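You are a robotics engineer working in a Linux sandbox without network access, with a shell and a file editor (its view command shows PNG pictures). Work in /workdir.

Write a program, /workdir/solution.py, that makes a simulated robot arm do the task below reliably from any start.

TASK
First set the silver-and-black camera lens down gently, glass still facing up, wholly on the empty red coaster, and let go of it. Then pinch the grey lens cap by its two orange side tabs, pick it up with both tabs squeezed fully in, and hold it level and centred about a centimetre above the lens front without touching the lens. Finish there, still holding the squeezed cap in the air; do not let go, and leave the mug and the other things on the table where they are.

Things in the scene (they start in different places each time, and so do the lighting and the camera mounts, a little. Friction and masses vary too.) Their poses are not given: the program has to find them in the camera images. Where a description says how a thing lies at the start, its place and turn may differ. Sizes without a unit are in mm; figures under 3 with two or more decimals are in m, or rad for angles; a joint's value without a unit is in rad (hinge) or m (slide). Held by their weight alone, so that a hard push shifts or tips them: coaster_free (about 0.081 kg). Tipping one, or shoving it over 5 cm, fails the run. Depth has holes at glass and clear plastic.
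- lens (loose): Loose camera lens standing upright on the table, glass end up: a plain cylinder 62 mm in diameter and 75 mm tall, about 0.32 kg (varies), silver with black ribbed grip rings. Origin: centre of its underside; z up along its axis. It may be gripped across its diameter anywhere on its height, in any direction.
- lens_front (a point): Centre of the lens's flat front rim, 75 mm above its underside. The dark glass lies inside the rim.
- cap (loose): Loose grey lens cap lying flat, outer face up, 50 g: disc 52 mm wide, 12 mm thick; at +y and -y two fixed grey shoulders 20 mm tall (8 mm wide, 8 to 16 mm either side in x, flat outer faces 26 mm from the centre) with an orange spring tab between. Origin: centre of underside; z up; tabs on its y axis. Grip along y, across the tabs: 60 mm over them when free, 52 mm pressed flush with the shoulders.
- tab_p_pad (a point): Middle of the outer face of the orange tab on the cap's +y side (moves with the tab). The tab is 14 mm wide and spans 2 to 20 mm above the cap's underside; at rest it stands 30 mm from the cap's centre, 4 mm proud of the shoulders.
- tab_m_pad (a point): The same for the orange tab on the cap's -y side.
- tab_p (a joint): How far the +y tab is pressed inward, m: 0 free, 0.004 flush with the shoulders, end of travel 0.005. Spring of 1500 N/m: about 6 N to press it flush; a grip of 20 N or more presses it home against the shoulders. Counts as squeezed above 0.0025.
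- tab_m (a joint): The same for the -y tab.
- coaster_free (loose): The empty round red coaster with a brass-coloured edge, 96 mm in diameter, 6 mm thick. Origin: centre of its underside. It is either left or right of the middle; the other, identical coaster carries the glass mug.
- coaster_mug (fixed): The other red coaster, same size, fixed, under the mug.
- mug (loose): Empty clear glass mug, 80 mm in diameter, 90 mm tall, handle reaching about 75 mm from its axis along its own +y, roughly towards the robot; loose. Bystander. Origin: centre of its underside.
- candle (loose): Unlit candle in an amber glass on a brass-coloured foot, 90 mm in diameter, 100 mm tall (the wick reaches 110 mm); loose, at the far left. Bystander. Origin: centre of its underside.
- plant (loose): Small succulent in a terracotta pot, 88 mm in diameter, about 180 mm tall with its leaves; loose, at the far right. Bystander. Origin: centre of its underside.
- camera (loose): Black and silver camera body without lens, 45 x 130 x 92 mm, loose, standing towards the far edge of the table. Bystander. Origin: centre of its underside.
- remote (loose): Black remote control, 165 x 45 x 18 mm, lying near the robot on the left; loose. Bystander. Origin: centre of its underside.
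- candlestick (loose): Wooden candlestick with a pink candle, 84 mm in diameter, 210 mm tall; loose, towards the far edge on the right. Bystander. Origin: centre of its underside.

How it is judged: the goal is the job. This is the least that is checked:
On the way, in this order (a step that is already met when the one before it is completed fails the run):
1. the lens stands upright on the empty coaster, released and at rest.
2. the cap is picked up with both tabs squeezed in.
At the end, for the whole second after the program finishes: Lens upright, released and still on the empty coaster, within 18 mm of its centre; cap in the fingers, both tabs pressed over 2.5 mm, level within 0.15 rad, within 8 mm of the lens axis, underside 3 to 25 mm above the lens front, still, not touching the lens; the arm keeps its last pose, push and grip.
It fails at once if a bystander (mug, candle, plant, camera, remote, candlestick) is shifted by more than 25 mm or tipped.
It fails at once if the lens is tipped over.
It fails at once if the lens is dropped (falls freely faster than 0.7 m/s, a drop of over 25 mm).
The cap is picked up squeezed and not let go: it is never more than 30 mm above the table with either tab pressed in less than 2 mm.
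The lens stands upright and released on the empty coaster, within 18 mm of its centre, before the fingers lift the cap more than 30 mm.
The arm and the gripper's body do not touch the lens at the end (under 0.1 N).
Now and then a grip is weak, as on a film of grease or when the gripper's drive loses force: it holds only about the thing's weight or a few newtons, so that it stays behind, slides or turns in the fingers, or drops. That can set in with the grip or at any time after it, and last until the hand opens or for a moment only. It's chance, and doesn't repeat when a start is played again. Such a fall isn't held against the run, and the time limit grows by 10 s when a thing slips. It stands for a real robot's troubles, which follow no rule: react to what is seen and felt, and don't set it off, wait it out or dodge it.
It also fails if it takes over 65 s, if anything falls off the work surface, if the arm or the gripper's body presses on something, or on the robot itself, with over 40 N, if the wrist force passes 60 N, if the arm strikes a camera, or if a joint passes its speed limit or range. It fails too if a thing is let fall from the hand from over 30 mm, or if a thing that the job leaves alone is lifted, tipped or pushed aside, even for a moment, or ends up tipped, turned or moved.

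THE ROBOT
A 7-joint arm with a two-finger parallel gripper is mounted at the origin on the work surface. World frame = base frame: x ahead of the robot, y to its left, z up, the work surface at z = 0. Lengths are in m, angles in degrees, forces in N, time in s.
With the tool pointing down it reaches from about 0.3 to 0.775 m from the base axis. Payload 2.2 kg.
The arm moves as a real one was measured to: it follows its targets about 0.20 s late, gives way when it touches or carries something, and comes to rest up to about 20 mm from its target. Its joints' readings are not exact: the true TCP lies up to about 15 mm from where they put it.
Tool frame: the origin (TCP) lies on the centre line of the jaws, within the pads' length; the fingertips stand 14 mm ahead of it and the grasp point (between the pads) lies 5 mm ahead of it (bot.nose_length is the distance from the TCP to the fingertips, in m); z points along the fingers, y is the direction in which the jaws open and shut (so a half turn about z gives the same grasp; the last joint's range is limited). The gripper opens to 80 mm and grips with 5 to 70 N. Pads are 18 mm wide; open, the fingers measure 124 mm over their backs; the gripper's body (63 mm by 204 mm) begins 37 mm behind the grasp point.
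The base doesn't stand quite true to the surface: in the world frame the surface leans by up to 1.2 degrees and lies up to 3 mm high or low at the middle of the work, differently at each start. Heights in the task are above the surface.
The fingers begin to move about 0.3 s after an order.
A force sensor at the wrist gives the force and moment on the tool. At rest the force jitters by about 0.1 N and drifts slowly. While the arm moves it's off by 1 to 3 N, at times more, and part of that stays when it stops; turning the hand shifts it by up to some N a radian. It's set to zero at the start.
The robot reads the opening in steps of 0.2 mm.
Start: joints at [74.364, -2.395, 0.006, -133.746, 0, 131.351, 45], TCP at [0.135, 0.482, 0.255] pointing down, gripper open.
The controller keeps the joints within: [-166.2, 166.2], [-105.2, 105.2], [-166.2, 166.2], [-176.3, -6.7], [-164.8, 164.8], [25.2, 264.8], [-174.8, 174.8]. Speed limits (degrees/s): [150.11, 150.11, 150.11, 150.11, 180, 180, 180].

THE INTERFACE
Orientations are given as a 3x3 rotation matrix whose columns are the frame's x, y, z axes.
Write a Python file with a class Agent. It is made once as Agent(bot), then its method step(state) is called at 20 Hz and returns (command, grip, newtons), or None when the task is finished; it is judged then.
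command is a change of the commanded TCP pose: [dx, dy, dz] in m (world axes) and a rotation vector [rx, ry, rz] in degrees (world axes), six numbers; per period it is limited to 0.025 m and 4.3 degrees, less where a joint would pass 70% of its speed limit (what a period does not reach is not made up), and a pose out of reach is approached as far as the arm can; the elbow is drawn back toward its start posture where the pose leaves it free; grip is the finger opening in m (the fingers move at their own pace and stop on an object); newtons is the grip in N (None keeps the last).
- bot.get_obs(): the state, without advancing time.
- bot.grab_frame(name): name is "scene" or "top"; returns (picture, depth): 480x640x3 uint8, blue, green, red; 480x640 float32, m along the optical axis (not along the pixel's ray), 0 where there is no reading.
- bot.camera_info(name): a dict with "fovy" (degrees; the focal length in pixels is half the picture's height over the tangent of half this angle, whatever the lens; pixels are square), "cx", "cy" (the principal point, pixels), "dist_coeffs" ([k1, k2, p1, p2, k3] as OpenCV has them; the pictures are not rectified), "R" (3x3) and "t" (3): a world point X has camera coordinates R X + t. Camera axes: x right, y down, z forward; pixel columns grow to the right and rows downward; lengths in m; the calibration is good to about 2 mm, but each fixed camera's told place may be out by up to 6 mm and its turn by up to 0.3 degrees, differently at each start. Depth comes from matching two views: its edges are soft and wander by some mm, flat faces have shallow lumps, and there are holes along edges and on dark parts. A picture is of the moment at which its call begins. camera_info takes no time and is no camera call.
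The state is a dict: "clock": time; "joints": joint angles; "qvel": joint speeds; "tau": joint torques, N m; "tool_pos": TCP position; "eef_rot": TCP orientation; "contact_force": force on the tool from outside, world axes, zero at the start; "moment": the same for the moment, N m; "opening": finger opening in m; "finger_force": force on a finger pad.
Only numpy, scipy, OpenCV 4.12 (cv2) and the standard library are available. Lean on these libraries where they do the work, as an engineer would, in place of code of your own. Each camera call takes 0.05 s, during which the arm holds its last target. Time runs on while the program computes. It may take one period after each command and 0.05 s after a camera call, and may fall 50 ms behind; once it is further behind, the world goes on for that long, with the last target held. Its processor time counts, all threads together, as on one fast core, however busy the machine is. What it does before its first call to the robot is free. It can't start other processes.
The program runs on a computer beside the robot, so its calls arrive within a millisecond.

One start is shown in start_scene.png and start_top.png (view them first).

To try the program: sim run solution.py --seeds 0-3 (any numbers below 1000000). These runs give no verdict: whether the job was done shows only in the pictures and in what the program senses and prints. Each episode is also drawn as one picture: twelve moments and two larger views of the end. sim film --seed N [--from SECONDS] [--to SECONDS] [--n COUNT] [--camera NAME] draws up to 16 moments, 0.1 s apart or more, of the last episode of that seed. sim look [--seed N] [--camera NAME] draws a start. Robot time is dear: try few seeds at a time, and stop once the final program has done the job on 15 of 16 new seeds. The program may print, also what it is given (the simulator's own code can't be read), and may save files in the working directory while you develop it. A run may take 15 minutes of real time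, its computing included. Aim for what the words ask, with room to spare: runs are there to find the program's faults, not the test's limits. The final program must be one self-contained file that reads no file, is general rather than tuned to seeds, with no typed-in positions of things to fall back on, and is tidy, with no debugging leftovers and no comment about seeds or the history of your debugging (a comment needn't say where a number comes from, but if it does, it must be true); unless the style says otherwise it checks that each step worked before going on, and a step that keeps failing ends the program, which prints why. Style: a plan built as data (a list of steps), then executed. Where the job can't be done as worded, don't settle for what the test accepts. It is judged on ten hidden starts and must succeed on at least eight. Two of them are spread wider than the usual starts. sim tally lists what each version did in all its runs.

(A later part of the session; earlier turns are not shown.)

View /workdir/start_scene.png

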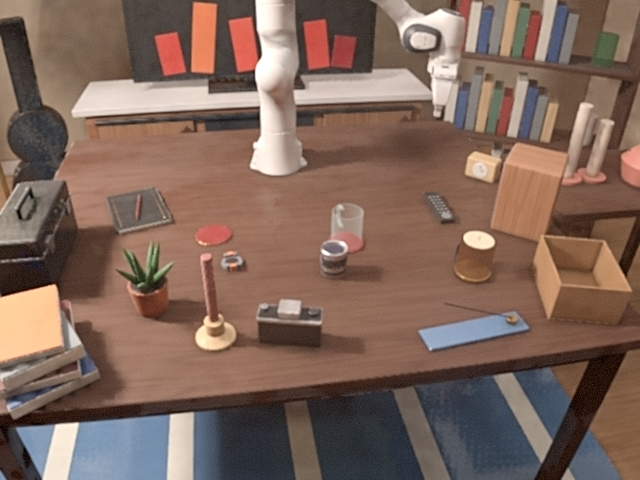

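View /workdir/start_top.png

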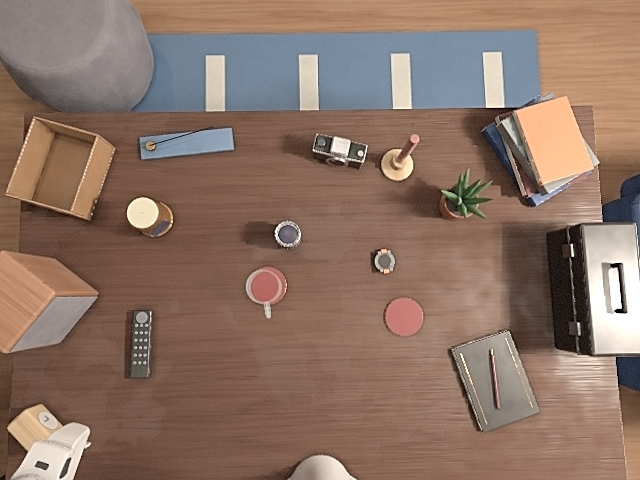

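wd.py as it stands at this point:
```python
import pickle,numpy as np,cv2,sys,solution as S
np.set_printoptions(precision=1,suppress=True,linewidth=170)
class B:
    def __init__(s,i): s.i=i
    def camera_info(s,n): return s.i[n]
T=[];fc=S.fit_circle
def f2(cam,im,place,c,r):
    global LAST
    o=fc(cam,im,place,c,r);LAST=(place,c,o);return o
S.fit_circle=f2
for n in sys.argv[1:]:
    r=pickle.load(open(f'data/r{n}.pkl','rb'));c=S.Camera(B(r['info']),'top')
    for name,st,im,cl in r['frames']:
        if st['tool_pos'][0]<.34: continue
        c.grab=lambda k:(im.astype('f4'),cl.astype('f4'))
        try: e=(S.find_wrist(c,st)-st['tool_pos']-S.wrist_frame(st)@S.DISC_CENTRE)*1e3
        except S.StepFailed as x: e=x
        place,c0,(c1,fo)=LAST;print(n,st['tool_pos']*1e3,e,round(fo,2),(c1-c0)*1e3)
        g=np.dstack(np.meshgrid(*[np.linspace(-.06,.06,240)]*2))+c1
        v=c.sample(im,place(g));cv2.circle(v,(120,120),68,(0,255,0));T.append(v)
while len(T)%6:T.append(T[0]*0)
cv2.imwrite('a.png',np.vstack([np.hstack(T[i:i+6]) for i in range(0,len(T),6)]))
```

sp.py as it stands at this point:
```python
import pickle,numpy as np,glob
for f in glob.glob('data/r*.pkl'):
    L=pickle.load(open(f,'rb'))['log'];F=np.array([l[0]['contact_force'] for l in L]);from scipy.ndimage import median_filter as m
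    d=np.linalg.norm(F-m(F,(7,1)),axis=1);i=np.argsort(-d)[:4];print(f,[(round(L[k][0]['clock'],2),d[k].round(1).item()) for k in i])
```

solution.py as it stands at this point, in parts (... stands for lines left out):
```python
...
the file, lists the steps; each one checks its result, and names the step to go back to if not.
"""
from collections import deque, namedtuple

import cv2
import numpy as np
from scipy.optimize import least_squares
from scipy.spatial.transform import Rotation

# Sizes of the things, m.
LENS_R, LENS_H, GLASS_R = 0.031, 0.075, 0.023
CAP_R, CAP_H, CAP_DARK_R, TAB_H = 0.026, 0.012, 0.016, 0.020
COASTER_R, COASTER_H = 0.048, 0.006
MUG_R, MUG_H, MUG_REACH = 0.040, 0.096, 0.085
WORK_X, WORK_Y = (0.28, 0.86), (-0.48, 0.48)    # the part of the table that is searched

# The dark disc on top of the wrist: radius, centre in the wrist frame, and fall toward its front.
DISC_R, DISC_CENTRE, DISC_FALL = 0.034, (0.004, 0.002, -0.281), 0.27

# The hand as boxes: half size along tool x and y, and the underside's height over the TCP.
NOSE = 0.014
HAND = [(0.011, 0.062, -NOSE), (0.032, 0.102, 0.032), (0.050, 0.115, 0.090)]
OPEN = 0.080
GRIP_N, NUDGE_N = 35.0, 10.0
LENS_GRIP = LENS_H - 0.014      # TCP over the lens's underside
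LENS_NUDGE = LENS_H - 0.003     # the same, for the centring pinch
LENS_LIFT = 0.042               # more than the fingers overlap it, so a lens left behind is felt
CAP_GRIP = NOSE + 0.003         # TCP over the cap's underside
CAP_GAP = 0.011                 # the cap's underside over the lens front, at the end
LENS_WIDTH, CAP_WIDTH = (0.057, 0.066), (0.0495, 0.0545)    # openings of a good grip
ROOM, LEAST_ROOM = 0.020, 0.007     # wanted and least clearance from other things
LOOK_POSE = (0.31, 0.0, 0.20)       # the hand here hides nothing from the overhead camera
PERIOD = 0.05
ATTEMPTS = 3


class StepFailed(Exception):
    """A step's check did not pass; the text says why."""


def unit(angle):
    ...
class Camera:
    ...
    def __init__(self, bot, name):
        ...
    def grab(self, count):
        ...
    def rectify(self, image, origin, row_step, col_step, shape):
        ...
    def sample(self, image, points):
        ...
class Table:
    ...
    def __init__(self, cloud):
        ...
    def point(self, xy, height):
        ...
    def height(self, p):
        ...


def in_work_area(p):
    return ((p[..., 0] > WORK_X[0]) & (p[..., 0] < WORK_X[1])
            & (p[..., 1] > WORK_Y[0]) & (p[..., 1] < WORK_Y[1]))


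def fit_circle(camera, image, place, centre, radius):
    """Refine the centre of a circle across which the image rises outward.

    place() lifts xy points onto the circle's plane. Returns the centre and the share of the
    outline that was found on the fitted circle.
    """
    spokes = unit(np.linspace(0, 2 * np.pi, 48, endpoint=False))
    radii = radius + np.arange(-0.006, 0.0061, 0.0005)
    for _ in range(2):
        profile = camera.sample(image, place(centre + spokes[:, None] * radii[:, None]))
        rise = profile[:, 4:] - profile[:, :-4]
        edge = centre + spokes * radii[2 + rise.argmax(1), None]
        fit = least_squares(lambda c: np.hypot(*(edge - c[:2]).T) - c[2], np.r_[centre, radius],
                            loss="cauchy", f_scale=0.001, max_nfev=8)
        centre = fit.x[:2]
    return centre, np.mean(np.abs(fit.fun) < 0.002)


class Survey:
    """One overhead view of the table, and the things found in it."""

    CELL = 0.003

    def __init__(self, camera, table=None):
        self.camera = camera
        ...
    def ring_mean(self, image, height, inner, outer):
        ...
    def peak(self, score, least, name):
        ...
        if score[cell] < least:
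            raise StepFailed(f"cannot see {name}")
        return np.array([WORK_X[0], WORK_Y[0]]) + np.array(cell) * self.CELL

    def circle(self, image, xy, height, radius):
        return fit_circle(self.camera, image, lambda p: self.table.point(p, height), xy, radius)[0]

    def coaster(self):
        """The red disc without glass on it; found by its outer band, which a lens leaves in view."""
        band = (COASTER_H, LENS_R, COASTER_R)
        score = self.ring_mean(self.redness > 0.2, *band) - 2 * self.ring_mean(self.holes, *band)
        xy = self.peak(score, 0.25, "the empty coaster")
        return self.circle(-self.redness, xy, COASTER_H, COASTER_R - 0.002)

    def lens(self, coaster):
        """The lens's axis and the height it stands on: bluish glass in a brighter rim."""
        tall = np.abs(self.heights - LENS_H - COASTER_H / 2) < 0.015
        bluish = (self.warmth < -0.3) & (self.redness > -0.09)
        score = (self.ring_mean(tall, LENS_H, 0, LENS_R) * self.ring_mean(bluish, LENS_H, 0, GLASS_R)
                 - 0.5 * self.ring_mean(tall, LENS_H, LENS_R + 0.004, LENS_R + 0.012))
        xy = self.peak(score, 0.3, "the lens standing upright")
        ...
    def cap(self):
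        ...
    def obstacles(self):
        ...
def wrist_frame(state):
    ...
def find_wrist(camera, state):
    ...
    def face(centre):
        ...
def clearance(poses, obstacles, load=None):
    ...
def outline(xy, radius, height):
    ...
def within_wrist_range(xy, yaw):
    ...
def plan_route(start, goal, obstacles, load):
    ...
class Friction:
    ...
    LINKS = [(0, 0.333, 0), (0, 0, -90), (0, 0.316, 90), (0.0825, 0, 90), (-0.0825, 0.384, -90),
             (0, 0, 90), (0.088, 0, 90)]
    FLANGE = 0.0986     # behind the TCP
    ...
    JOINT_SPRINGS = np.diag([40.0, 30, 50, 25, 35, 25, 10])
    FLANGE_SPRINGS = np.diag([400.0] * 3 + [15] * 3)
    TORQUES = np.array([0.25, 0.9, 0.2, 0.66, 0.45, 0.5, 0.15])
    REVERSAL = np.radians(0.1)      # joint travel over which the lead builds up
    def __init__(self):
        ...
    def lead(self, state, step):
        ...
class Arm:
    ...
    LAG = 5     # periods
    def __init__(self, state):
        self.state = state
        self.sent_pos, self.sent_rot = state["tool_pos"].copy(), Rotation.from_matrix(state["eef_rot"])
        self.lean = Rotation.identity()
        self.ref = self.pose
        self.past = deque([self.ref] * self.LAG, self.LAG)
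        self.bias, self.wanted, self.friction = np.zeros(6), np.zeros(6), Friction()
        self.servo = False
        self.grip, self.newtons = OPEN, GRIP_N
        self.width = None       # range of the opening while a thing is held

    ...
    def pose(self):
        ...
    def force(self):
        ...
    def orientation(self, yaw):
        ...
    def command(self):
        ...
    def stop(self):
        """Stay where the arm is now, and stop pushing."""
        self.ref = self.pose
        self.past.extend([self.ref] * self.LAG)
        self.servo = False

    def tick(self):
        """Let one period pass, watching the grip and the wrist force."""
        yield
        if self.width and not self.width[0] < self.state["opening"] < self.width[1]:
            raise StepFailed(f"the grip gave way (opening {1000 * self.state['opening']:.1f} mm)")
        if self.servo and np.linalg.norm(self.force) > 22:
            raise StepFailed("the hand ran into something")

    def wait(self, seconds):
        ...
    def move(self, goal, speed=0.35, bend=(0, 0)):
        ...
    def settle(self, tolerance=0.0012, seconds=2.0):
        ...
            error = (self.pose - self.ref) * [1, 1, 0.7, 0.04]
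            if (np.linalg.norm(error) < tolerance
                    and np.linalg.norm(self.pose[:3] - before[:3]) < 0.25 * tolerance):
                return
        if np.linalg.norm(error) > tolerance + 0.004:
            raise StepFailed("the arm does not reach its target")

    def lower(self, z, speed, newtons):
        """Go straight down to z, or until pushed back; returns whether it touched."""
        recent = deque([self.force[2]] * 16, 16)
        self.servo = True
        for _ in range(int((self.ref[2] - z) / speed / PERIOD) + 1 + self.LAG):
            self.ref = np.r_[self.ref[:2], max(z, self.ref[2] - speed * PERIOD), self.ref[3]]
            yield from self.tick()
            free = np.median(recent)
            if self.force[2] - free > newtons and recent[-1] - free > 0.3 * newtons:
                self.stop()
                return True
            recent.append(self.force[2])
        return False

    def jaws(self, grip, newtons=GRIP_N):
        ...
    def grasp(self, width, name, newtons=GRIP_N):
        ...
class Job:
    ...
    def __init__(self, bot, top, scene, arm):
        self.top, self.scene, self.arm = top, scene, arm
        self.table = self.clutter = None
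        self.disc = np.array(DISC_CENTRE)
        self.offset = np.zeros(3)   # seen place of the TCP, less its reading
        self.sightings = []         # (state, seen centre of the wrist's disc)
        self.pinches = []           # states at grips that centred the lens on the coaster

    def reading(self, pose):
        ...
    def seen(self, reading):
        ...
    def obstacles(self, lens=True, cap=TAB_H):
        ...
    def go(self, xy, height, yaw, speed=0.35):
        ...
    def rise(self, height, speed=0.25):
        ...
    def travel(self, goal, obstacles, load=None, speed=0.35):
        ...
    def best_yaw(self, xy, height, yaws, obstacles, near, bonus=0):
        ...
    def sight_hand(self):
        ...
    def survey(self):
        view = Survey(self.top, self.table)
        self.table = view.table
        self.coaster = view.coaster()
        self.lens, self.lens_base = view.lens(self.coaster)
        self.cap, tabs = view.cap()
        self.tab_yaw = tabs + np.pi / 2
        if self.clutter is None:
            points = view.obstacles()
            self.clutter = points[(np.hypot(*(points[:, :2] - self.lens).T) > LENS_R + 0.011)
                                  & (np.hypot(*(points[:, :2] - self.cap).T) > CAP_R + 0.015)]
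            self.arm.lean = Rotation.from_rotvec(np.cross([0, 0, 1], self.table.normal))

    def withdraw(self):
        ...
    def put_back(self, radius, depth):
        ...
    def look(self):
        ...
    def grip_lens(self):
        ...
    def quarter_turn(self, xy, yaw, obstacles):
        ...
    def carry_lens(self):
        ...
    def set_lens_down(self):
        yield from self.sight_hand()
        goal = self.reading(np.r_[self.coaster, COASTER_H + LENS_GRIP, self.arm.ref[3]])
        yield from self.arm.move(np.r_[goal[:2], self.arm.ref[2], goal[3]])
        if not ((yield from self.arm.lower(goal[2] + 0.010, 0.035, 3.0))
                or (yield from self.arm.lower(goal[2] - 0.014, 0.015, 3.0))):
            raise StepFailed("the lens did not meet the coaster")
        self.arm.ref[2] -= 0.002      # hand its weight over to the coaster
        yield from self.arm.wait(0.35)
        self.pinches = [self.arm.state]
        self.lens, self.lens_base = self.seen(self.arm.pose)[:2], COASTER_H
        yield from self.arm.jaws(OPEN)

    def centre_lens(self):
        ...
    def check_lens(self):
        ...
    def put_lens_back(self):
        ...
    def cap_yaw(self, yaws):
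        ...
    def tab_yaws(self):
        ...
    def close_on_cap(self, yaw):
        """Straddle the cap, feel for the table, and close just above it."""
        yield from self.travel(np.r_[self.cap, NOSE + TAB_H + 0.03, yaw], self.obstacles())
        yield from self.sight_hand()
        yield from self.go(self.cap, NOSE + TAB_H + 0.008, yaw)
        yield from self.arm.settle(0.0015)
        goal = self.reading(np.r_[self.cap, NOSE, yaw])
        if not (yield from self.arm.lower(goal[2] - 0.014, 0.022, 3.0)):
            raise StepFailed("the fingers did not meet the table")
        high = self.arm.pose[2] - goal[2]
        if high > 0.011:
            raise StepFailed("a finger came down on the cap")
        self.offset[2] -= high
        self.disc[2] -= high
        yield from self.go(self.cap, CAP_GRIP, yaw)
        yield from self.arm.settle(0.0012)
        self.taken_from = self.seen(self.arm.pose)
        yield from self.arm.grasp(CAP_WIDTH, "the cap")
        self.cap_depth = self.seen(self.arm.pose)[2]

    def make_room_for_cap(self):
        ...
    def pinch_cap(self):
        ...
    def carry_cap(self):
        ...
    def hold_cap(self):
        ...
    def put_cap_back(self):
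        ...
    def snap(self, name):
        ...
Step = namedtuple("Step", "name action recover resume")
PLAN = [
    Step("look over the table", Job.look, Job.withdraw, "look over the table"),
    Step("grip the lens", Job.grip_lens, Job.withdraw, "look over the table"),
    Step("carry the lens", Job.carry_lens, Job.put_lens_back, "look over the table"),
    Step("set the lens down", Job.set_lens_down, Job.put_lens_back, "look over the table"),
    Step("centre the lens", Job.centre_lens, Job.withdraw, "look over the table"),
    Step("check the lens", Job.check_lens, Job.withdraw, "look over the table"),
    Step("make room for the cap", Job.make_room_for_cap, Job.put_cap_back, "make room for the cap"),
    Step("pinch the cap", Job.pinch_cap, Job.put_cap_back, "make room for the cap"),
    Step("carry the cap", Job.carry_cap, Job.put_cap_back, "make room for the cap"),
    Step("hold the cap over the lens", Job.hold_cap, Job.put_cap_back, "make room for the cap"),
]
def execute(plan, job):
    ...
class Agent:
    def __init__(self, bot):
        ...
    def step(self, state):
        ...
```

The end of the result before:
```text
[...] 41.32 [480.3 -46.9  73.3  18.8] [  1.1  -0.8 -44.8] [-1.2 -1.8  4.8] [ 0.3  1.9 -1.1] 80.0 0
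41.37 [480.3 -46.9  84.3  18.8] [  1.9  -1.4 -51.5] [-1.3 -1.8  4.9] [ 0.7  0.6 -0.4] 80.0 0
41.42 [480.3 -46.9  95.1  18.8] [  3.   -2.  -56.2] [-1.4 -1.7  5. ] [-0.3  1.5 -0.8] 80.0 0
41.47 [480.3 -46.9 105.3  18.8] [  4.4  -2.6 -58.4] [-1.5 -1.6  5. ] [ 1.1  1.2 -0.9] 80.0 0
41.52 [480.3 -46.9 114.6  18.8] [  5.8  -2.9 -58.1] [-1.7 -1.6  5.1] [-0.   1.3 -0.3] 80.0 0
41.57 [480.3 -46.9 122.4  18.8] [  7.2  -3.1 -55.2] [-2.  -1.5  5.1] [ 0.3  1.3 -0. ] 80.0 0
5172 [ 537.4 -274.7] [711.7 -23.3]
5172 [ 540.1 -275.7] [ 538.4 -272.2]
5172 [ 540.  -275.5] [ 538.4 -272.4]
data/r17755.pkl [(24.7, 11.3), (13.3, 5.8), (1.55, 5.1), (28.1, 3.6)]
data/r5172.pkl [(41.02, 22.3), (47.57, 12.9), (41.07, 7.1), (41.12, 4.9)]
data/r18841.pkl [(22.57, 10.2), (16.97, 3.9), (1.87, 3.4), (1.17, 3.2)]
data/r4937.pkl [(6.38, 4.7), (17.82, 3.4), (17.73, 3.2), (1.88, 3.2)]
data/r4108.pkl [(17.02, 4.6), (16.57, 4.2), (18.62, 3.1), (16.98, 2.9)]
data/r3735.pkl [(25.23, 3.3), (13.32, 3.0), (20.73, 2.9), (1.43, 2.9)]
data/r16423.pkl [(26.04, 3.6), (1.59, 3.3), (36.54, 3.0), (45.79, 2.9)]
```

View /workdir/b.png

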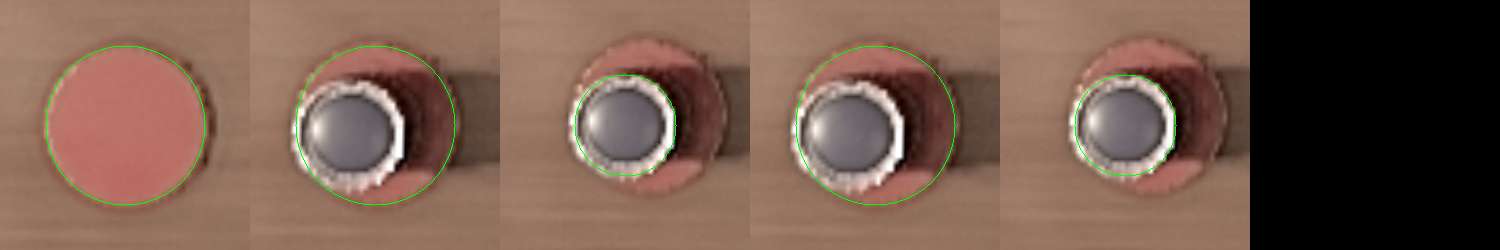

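```bash
cd /workdir; cat > ed.py <<'E'
s=open('solution.py').read()
def between(a,b,new):
    global s
    i=s.index(a);j=s.index(b,i);s=s[:i]+new+s[j:]
def rep(a,b):
    global s
    assert a in s,a
    s=s.replace(a,b)
def save(): open('solution.py','w').write(s)
E
cat > e1.py <<'E'
exec(open('ed.py').read())
between("def fit_circle(","class Survey",'''def fit_circle(camera, image, place, centre, radius):
    """Refine the centre of a circle of known radius across which the image rises outward.

    place() lifts xy points onto the circle's plane. Returns the centre and the share of the
    outline that was found on the fitted circle.
    """
    spokes = unit(np.linspace(0, 2 * np.pi, 48, endpoint=False))
    radii = radius + np.arange(-0.006, 0.0061, 0.0005)
    for _ in range(2):
        profile = camera.sample(image, place(centre + spokes[:, None] * radii[:, None]))
        rise = profile[:, 4:] - profile[:, :-4]
        clear = rise.max(1) >= 0.3 * np.percentile(rise.max(1), 75)
        edge = (centre + spokes * radii[2 + rise.argmax(1), None])[clear]
        fit = least_squares(lambda c: np.hypot(*(edge - c).T) - radius, centre,
                            loss="cauchy", f_scale=0.0015, max_nfev=10)
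        centre = fit.x
    return centre, np.sum(np.abs(fit.fun) < 0.0025) / len(spokes)


''')
between("    def coaster(","    def lens(",'''    def coaster(self):
        """The red disc without glass on it; found by its outer band, which a lens leaves in view."""
        red = self.redness > 0.2
        score = (self.ring_mean(red - 2 * self.holes, COASTER_H, RED_R - 0.008, RED_R)
                 - self.ring_mean(red, COASTER_H, COASTER_R, COASTER_R + 0.008))
        xy = self.peak(score, 0.25, "the empty coaster")
        return self.circle(-np.clip(self.redness, 0, None), xy, COASTER_H, RED_R)

''')
rep("COASTER_R, COASTER_H = 0.048, 0.006","COASTER_R, COASTER_H, RED_R = 0.048, 0.006, 0.046")
rep("DISC_R, DISC_CENTRE, DISC_FALL = 0.034, (0.004, 0.002, -0.281)","DISC_R, DISC_CENTRE, DISC_FALL = 0.0337, (0.004, 0.0014, -0.281)")
rep('''        if self.servo and np.linalg.norm(self.force) > 22:
''','''        self.pressed = self.pressed + 1 if np.linalg.norm(self.force) > 20 else 0
        if self.servo and self.pressed > 1:
''')
rep('''        self.servo = False
        self.grip,''','''        self.servo = False
        self.pressed = 0        # periods in a row with a high wrist force
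        self.grip,''')
between("    def lower(","    def jaws(",'''    def lower(self, z, speed, newtons, creep_below=-np.inf):
        """Go straight down to z, or until pushed back; returns whether it touched."""
        recent = deque([self.force[2]] * 16, 16)
        self.servo = True
        while self.past[0][2] > z or self.ref[2] > z:
            drop = PERIOD * (speed if self.ref[2] > creep_below else CREEP)
            self.ref = np.r_[self.ref[:2], max(z, self.ref[2] - drop), self.ref[3]]
            yield from self.tick()
            free = np.median(recent)
            if self.force[2] - free > newtons and recent[-1] - free > 0.3 * newtons:
                self.stop()
                return True
            recent.append(self.force[2])
        return False

''')
rep("PERIOD = 0.05\n","CREEP = 0.012                       # m/s when contact is expected\nPERIOD = 0.05\n")
rep('''        if not ((yield from self.arm.lower(goal[2] + 0.010, 0.035, 3.0))
                or (yield from self.arm.lower(goal[2] - 0.014, 0.015, 3.0))):
''','''        if not (yield from self.arm.lower(goal[2] - 0.014, 0.035, 3.0, goal[2] + 0.008)):
''')
rep("self.arm.lower(goal[2] - 0.014, 0.022, 3.0)","self.arm.lower(goal[2] - 0.014, 0.025, 3.0, goal[2] + 0.008)")
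save()
E
python3 e1.py; cat > st.py <<'E'
import pickle,numpy as np,cv2,sys,glob,solution as S
np.set_printoptions(precision=1,suppress=True,linewidth=190)
class B:
    def __init__(s,i): s.i=i
    def camera_info(s,n): return s.i[n]
rng=np.random.default_rng(0);pk=S.Survey.peak;SC={}
def p2(s,sc,l,n): SC[n]=sc.max();return pk(s,sc,l,n)
S.Survey.peak=p2
fc=S.fit_circle;RR={}
def f2(cam,im,pl,c,r):
    o=fc(cam,im,pl,c,r);RR[r]=o[1];return o
S.fit_circle=f2
T=[]
for f in sorted(glob.glob('data/r*.pkl')):
    r=pickle.load(open(f,'rb'));c=S.Camera(B(r['info']),'top');tb=None;k=0
    for name,st,im,cl in r['frames']:
        if st['tool_pos'][0]>.33 or k>1 or name!='top': continue
        k+=1;o=[]
        for i in range(5):
            c.grab=lambda k:(np.clip(im*rng.uniform(.9,1.1)+rng.normal(0,1.5,im.shape),0,255).astype('f4'),cl.astype('f4'))
            V=S.Survey(c,tb);tb=V.table;co=V.coaster();l,b=V.lens(co);cp,a=V.cap();o.append(np.r_[co,l,cp,a*.0573]*1e3)
        print(f[6:-4],np.mean(o,0),np.ptp(o,axis=0),(np.array(list(SC.values()))*100).astype(int),(np.array(list(RR.values()))*100).astype(int))
        if k==2:
            v=c.rectify(im,tb.point(co-.075,.006),np.array([.0006,0,0]),np.array([0,.0006,0]),(250,250));cv2.circle(v,(125,125),80,(0,255,0),1);T.append(v)
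while len(T)%7:T.append(T[0]*0)
cv2.imwrite('b.png',np.vstack([np.hstack(T[i:i+7]) for i in range(0,len(T),7)]))
E
python3 st.py; python3 wd.py 3735 5172 17755
```

View /workdir/b.png

```text
16423 [ 561.4 -279.4  563.  -123.7  513.   -13.1   40.9] [3.6 1.6 0.2 0.2 0.1 0.1 0.6] [69 76 77] [60 66 81]
16423 [ 561.6 -281.8  560.4 -277.6  513.2  -13.    41.6] [4.9 2.  0.  0.1 0.1 0.1 0.5] [43 87 80] [43 77 85]
17755 [ 404.7 -210.6  603.9  120.9  471.8  -22.4   85.7] [0.7 1.5 0.1 0.1 0.1 0.1 0.4] [85 59 77] [64 89 77]
17755 [ 405.7 -215.1  406.6 -212.6  471.9  -22.4   85.7] [2.3 2.7 0.1 0.  0.1 0.1 0.5] [35 65 76] [68 81 77]
18841 [ 589.2  223.5  570.8   49.9  569.9 -116.1  -61.2] [1.3 1.1 0.1 0.1 0.1 0.2 0.4] [83 65 73] [54 77 95]
18841 [ 583.7  223.   584.8  223.5  569.9 -116.1  -61.4] [0.8 1.2 0.1 0.1 0.1 0.1 0.6] [50 64 71] [54 81 97]
3735 [ 516.3 -333.   526.7  120.6  545.4  -91.3   21.3] [0.6 2.6 0.1 0.1 0.1 0.1 0.2] [76 77 84] [70 93 89]
3735 [ 511.3 -343.9  525.2 -335.5  545.4  -91.2   21.2] [2.3 2.  0.1 0.1 0.1 0.  0.2] [34 85 85] [47 81 89]
4108 [404.4 289.4 551.  172.8 443.  130.5 -46.7] [4.  1.1 0.1 0.1 0.1 0.  0.2] [84 78 85] [ 68  77 100]
4108 [405.1 288.7 407.2 289.4 443.1 130.5 -46.9] [1.2 2.6 0.1 0.1 0.1 0.  0.2] [49 87 83] [56 85 87]
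4937 [417.5 246.8 622.5  33.5 503.6 -49.1  60.4] [2.8 2.8 0.  0.1 0.  0.  0.2] [86 67 80] [52 89 81]
4937 [418.3 247.5 419.6 245.6 503.7 -49.   60.3] [3.1 1.6 0.1 0.1 0.1 0.1 0.3] [53 88 79] [58 89 81]
5172 [ 539.2 -273.5  711.6  -23.6  470.2  -44.3  -70.9] [6.3 3.2 0.1 0.1 0.1 0.2 0.3] [74 72 76] [52 89 79]
3735 [526.3 124.1 131.4] [-1.2  0.  -4.8] 1.0 [0.3 0. ]
3735 [ 515.8 -332.4  103.7] [-1.1  6.8 -5.8] 0.98 [ 0.4 -2.2]
3735 [ 523.8 -334.8  134.8] [-0.9  6.7 -5.9] 0.98 [ 0.6 -0.8]
3735 [ 524.2 -334.5  134.7] [-0.8  6.6 -5.8] 0.96 [ 0.7 -0.9]
3735 [ 524.2 -334.5  134.7] [-0.8  6.5 -6.1] 0.96 [ 0.7 -1. ]
5172 [712.7 -22.  126.7] [-10.7   0.4  -9.5] 0.94 [-0.2 -1.1]
5172 [ 548.1 -271.1  116. ] [-10.3   6.   -8.4] 1.0 [0.2 0. ]
5172 [ 548.7 -277.3   89.4] [-10.5   5.9  -8.2] 1.0 [ 0.  -0.1]
5172 [ 551.1 -277.4  144.3] [-9.9  5.9 -8.3] 1.0 [ 0.6 -0.1]
5172 [ 547.6 -280.4  113.5] [-10.4   5.7  -8.5] 1.0 [ 0.1 -0.3]
5172 [ 549.7 -283.3   89.6] [-10.6   5.7  -8.3] 1.0 [-0.1 -0.3]
5172 [482.2 -52.   75.9] [-10.6   2.2  -5.6] 1.0 [-0.1  0.7]
5172 [483.1 -47.1  72.9] [-10.5   2.1  -5.6] 1.0 [ 0.  -0.9]
5172 [ 550.5 -277.8  132.3] [-10.2   6.   -8. ] 1.0 [0.3 0. ]
17755 [603.7 123.8 135.6] [-9.6 -2.3 -1.6] 1.0 [0.9 0.7]
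17755 [ 414.3 -207.6  118.1] [-6.1  5.1  2.4] 1.0 [-0.1 -0.9]
17755 [ 412.2 -216.7   87.7] [-6.1  5.   2.3] 1.0 [-0.1  0.5]
17755 [479.5 -27.9  72.9] [-8.7 -0.   1. ] 0.98 [ 0.3 -0. ]
17755 [ 412.9 -209.9  134.7] [-5.6  5.   1.4] 1.0 [0.4 0.5]
Traceback (most recent call last):
  File "/workdir/st.py", line 21, in <module>
    V=S.Survey(c,tb);tb=V.table;co=V.coaster();l,b=V.lens(co);cp,a=V.cap();o.append(np.r_[co,l,cp,a*.0573]*1e3)
                                   ~~~~~~~~~^^
  File "/workdir/solution.py", line 183, in coaster
    xy = self.peak(score, 0.25, "the empty coaster")
  File "/workdir/st.py", line 7, in p2
    def p2(s,sc,l,n): SC[n]=sc.max();return pk(s,sc,l,n)
                                            ~~^^^^^^^^^^
  File "/workdir/solution.py", line 172, in peak
    raise StepFailed(f"cannot see {name}")
solution.StepFailed: cannot see the empty coaster
```

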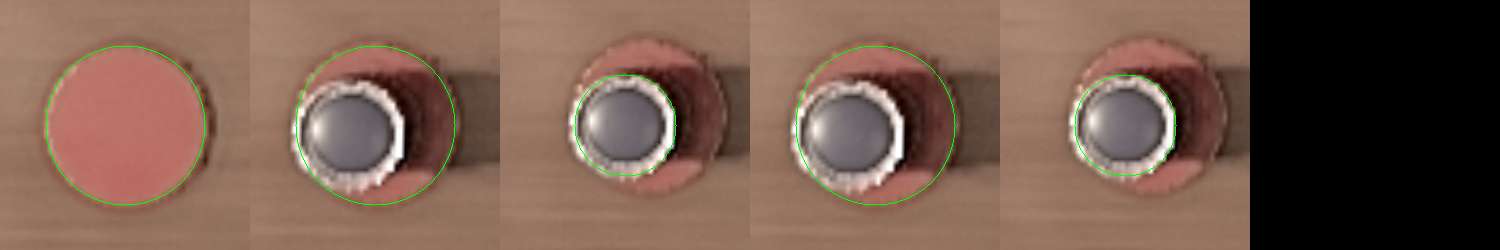

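```bash
cd /workdir; cat > ft.py <<'E'
import pickle,numpy as np,cv2,sys,glob,solution as S
np.set_printoptions(precision=2,suppress=True,linewidth=190)
class B:
    def __init__(s,i): s.i=i
    def camera_info(s,n): return s.i[n]
cm=lambda a,lo,hi:cv2.applyColorMap((np.clip((a-lo)/(hi-lo),0,1)*255).astype('u1'),cv2.COLORMAP_TURBO)
T=[]
for n,co,l0 in(('5172',(.539,-.274),(.7117,-.0233)),('16423',(.561,-.28),(.5635,-.125)),('18841',(.586,.223),(.57,.05)),('3735',(.514,-.338),(.5267,.1205))):
    r=pickle.load(open(f'data/r{n}.pkl','rb'));c=S.Camera(B(r['info']),'top');tb=None;k=0;row=[]
    for name,st,im,cl in r['frames']:
        if st['tool_pos'][0]>.33 or k>1: continue
        k+=1;im=im.astype('f4');c.grab=lambda k:(im,cl.astype('f4'));V=S.Survey(c,tb);tb=V.table
        R=lambda a,xy=co,h=.006,w=.075:c.rectify(a,tb.point(np.array(xy)-w,h),np.array([w/125,0,0]),np.array([0,w/125,0]),(250,250))
        lin=(im[...,2]-2*im[...,1]+im[...,0])/cv2.GaussianBlur(V.grey,(0,0),1.5);lin-=np.median(lin[150:400,150:500])
        if k==1: row.append(R(im.astype('u1'),l0,.075,.04))
        row+=[R(im.astype('u1')),cm(R(V.redness),-.1,.5),cm(R(lin),-.1,.5)]
    T.append(np.hstack(row))
cv2.imwrite('b.png',np.vstack(T))
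E
python3 ft.py
```

View /workdir/b.png

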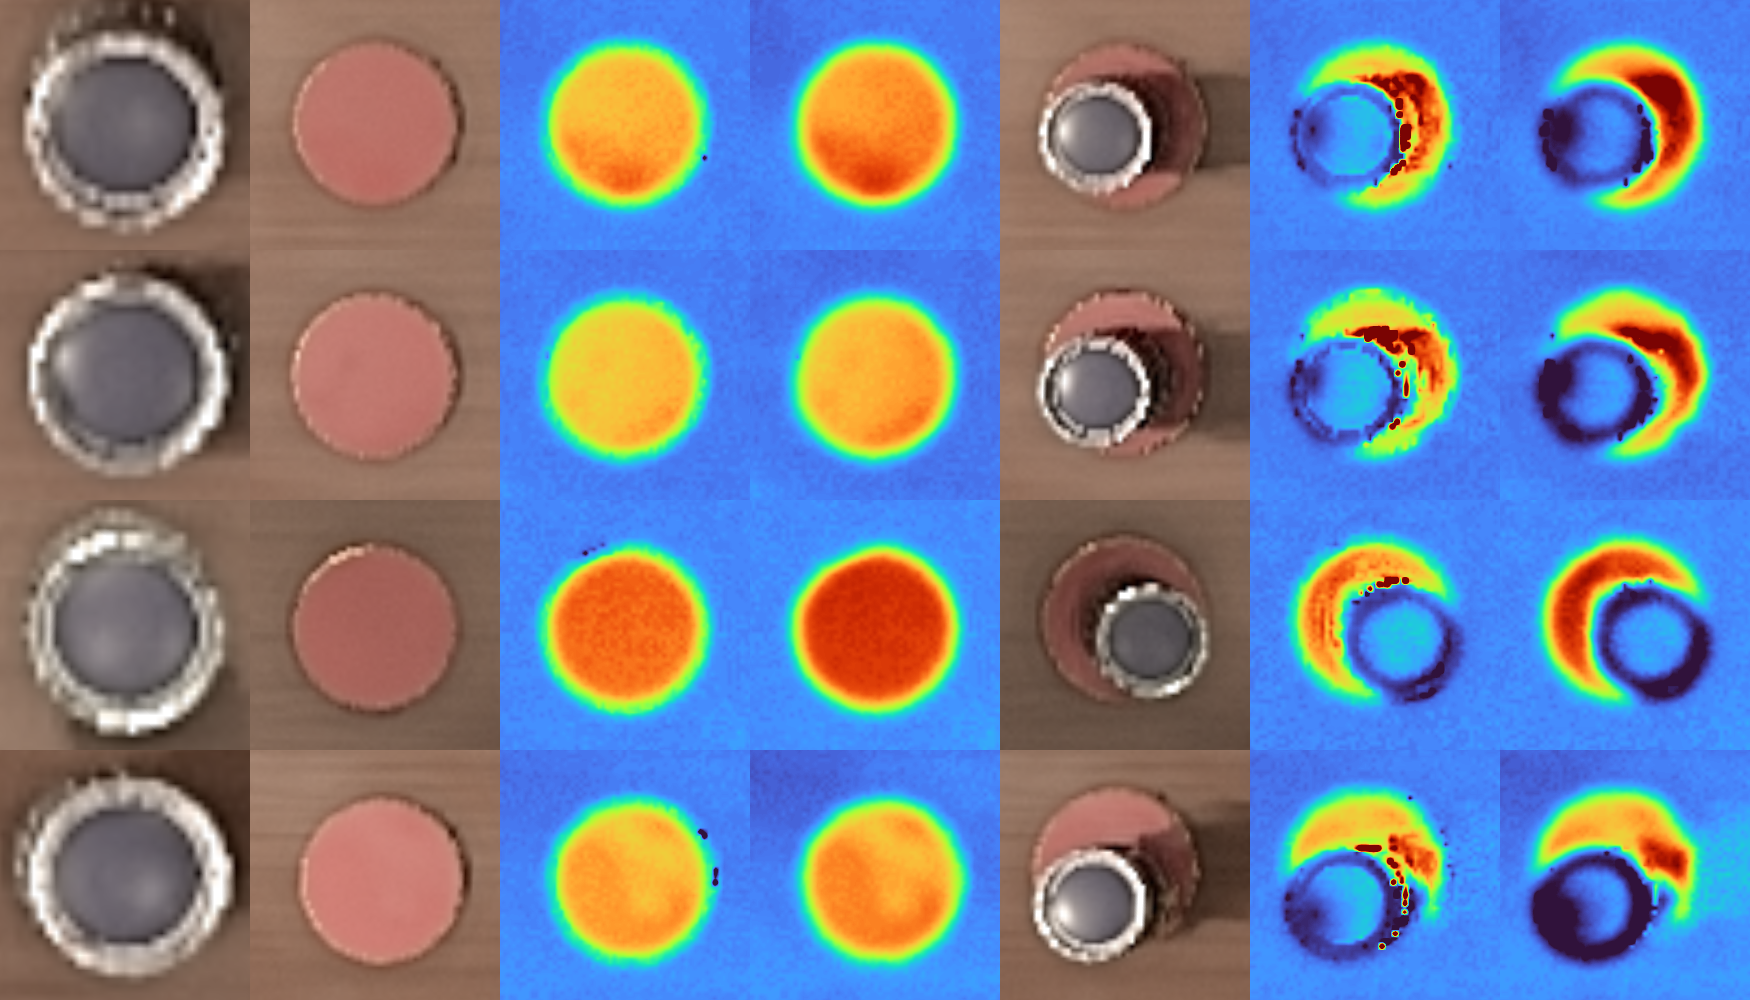

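```bash
cd /workdir; cat > e1.py <<'E'
exec(open('ed.py').read())
between("    def coaster(","    def lens(",'''    def coaster(self):
        """The red disc without glass on it. What stands on it is left out of the fit."""
        red = np.clip(self.redness / 0.28, 0, 1)
        flat = cv2.erode((~(self.heights > 0.018)).astype(np.float32), np.ones((5, 5)))
        score = self.ring_mean((2 * red - 1) * flat - 2 * self.holes, COASTER_H, 0, COASTER_R)
        xy = self.peak(score, 0.1, "the empty coaster")
        grid = xy + np.dstack(np.mgrid[-0.06:0.06:41j, -0.06:0.06:41j])
        red, flat = (self.camera.sample(i, self.table.point(grid, COASTER_H)) for i in (red, flat))

        def misfit(centre):
            soft_disc = expit((COASTER_R - np.linalg.norm(grid - centre, axis=2)) / 0.002)
            return (flat * (soft_disc - red)).ravel()

        return least_squares(misfit, xy, x_scale=0.003, max_nfev=10).x

''')
rep("COASTER_R, COASTER_H, RED_R = 0.048, 0.006, 0.046","COASTER_R, COASTER_H = 0.048, 0.006")
rep("import Rotation\n","import Rotation\nfrom scipy.special import expit\n")
save()
s=open('st.py').read().replace("SC[n]=sc.max();","i=np.unravel_index(sc.argmax(),sc.shape);q=sc.copy();q[max(i[0]-20,0):i[0]+20,max(i[1]-20,0):i[1]+20]=-9;SC[n]=sc.max();SC[n+'2']=q.max();")
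open('st.py','w').write(s)
E
python3 e1.py; python3 st.py
```

View /workdir/b.png

```text
16423 [ 562.4 -279.7  563.  -123.7  513.   -13.1   40.9] [0.2 0.3 0.2 0.2 0.1 0.1 0.6] [77  0 76 10 77 12] [66 81]
Traceback (most recent call last):
  File "/workdir/st.py", line 21, in <module>
    V=S.Survey(c,tb);tb=V.table;co=V.coaster();l,b=V.lens(co);cp,a=V.cap();o.append(np.r_[co,l,cp,a*.0573]*1e3)
                                   ~~~~~~~~~^^
  File "/workdir/solution.py", line 184, in coaster
    xy = self.peak(score, 0.1, "the empty coaster")
  File "/workdir/st.py", line 7, in p2
    def p2(s,sc,l,n): i=np.unravel_index(sc.argmax(),sc.shape);q=sc.copy();q[max(i[0]-20,0):i[0]+20,max(i[1]-20,0):i[1]+20]=-9;SC[n]=sc.max();SC[n+'2']=q.max();return pk(s,sc,l,n)
                                                                                                                                                                       ~~^^^^^^^^^^
  File "/workdir/solution.py", line 173, in peak
    raise StepFailed(f"cannot see {name}")
solution.StepFailed: cannot see the empty coaster
```

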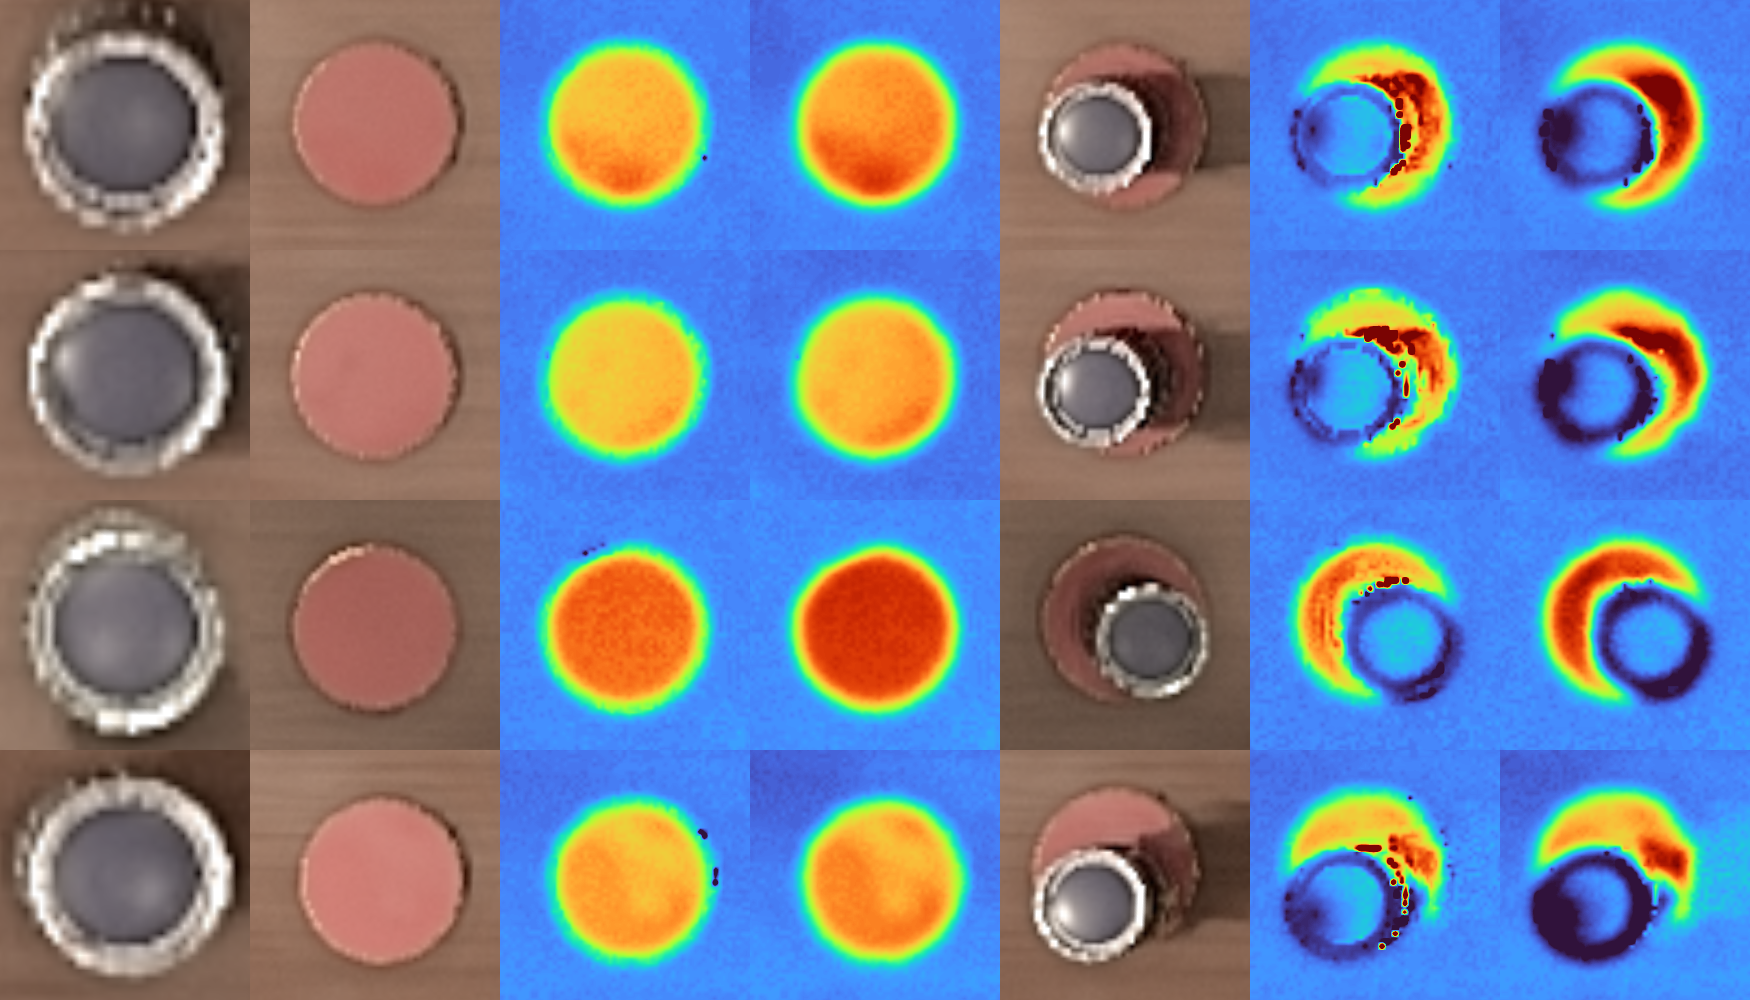

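```bash
cd /workdir; cat > e1.py <<'E'
exec(open('ed.py').read())
between("    def coaster(","        grid = xy",'''    def coaster(self, xy=None):
        """The red disc without glass on it, or the one near xy. What stands on it is left out."""
        red = np.clip(self.redness / 0.28, 0, 1)
        if xy is None:
            xy = self.peak(self.ring_mean(red - 2 * self.holes, COASTER_H, 0, COASTER_R),
                           0.4, "the empty coaster")
        tall = cv2.medianBlur((~(self.heights < 0.018)).astype(np.float32), 3)
        flat = 1 - cv2.dilate(tall, np.ones((5, 5)))
''')
rep("-0.06:0.06:41j, -0.06:0.06:41j","-0.07:0.07:41j, -0.07:0.07:41j")
rep("x_scale=0.003, max_nfev=10","x_scale=0.003, max_nfev=15")
rep("view.coaster()","view.coaster(self.coaster)")
rep("self.table = self.clutter = None","self.table = self.clutter = self.coaster = None")
save()
s=open('st.py').read().replace("co=V.coaster()","co=V.coaster(None if k==1 else c0+rng.normal(0,.008,2));c0=co if k==1 else c0")
open('st.py','w').write(s)
E
python3 e1.py; python3 st.py && echo drawn
```

View /workdir/b.png

```text
16423 [ 562.3 -279.7  563.  -123.7  513.   -13.1   40.9] [0.3 0.4 0.2 0.2 0.1 0.1 0.6] [88 28 76 10 77 12] [66 81]
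16423 [ 559.5 -280.9  560.3 -277.5  513.2  -13.    41.5] [0.6 0.9 0.1 0.1 0.1 0.1 0.8] [88 28 86  8 78 11] [79 85]
17755 [ 404.5 -210.6  603.9  120.9  471.9  -22.4   85.7] [0.2 0.3 0.1 0.1 0.1 0.1 0.1] [95 31 57  6 76  6] [89 77]
17755 [ 407.7 -214.2  406.6 -212.6  471.9  -22.4   85.7] [0.4 0.3 0.1 0.1 0.1 0.1 0.4] [95 31 64  7 74  4] [81 77]
18841 [ 589.2  223.7  570.8   49.9  569.9 -116.1  -61.2] [0.2 0.2 0.1 0.  0.  0.1 0.4] [95 30 64 27 73  7] [77 97]
18841 [ 583.7  223.1  584.7  223.4  569.9 -116.1  -61.4] [0.2 0.4 0.1 0.1 0.1 0.1 0.5] [95 30 64 30 70  8] [81 95]
3735 [ 517.6 -333.8  526.7  120.6  545.4  -91.3   21.3] [0.3 0.1 0.1 0.  0.1 0.1 0.2] [91 30 77 13 84  6] [97 89]
3735 [ 512.4 -345.   525.2 -335.5  545.4  -91.3   21.2] [0.3 0.5 0.1 0.1 0.2 0.1 0.3] [91 30 85 14 82  6] [81 89]
4108 [405.7 288.1 550.9 172.8 443.  130.4 -46.9] [0.4 0.1 0.1 0.  0.1 0.1 0.2] [95 31 78 15 85 35] [85 97]
4108 [405.3 289.2 407.2 289.3 443.  130.4 -47. ] [0.5 0.2 0.1 0.1 0.1 0.1 0.7] [95 31 87 15 84 39] [87 93]
4937 [418.2 246.4 622.5  33.5 503.6 -49.1  60.4] [0.2 0.2 0.1 0.1 0.1 0.2 0.3] [96 32 68  7 79 16] [85 81]
4937 [419.3 246.6 419.6 245.6 503.6 -49.   60.3] [0.5 0.2 0.  0.1 0.1 0.1 0.4] [96 32 86  9 79 15] [91 81]
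5172 [ 539.2 -273.9  711.6  -23.6  470.2  -44.2  -71.1] [0.2 0.5 0.  0.1 0.1 0.1 0.6] [92 30 72 14 74  2] [87 81]
5172 [ 539.2 -276.   538.3 -272.4  470.3  -44.2  -71.1] [0.3 0.6 0.1 0.2 0.1 0.3 0.2] [92 30 71 14 77  3] [83 81]
drawn
```

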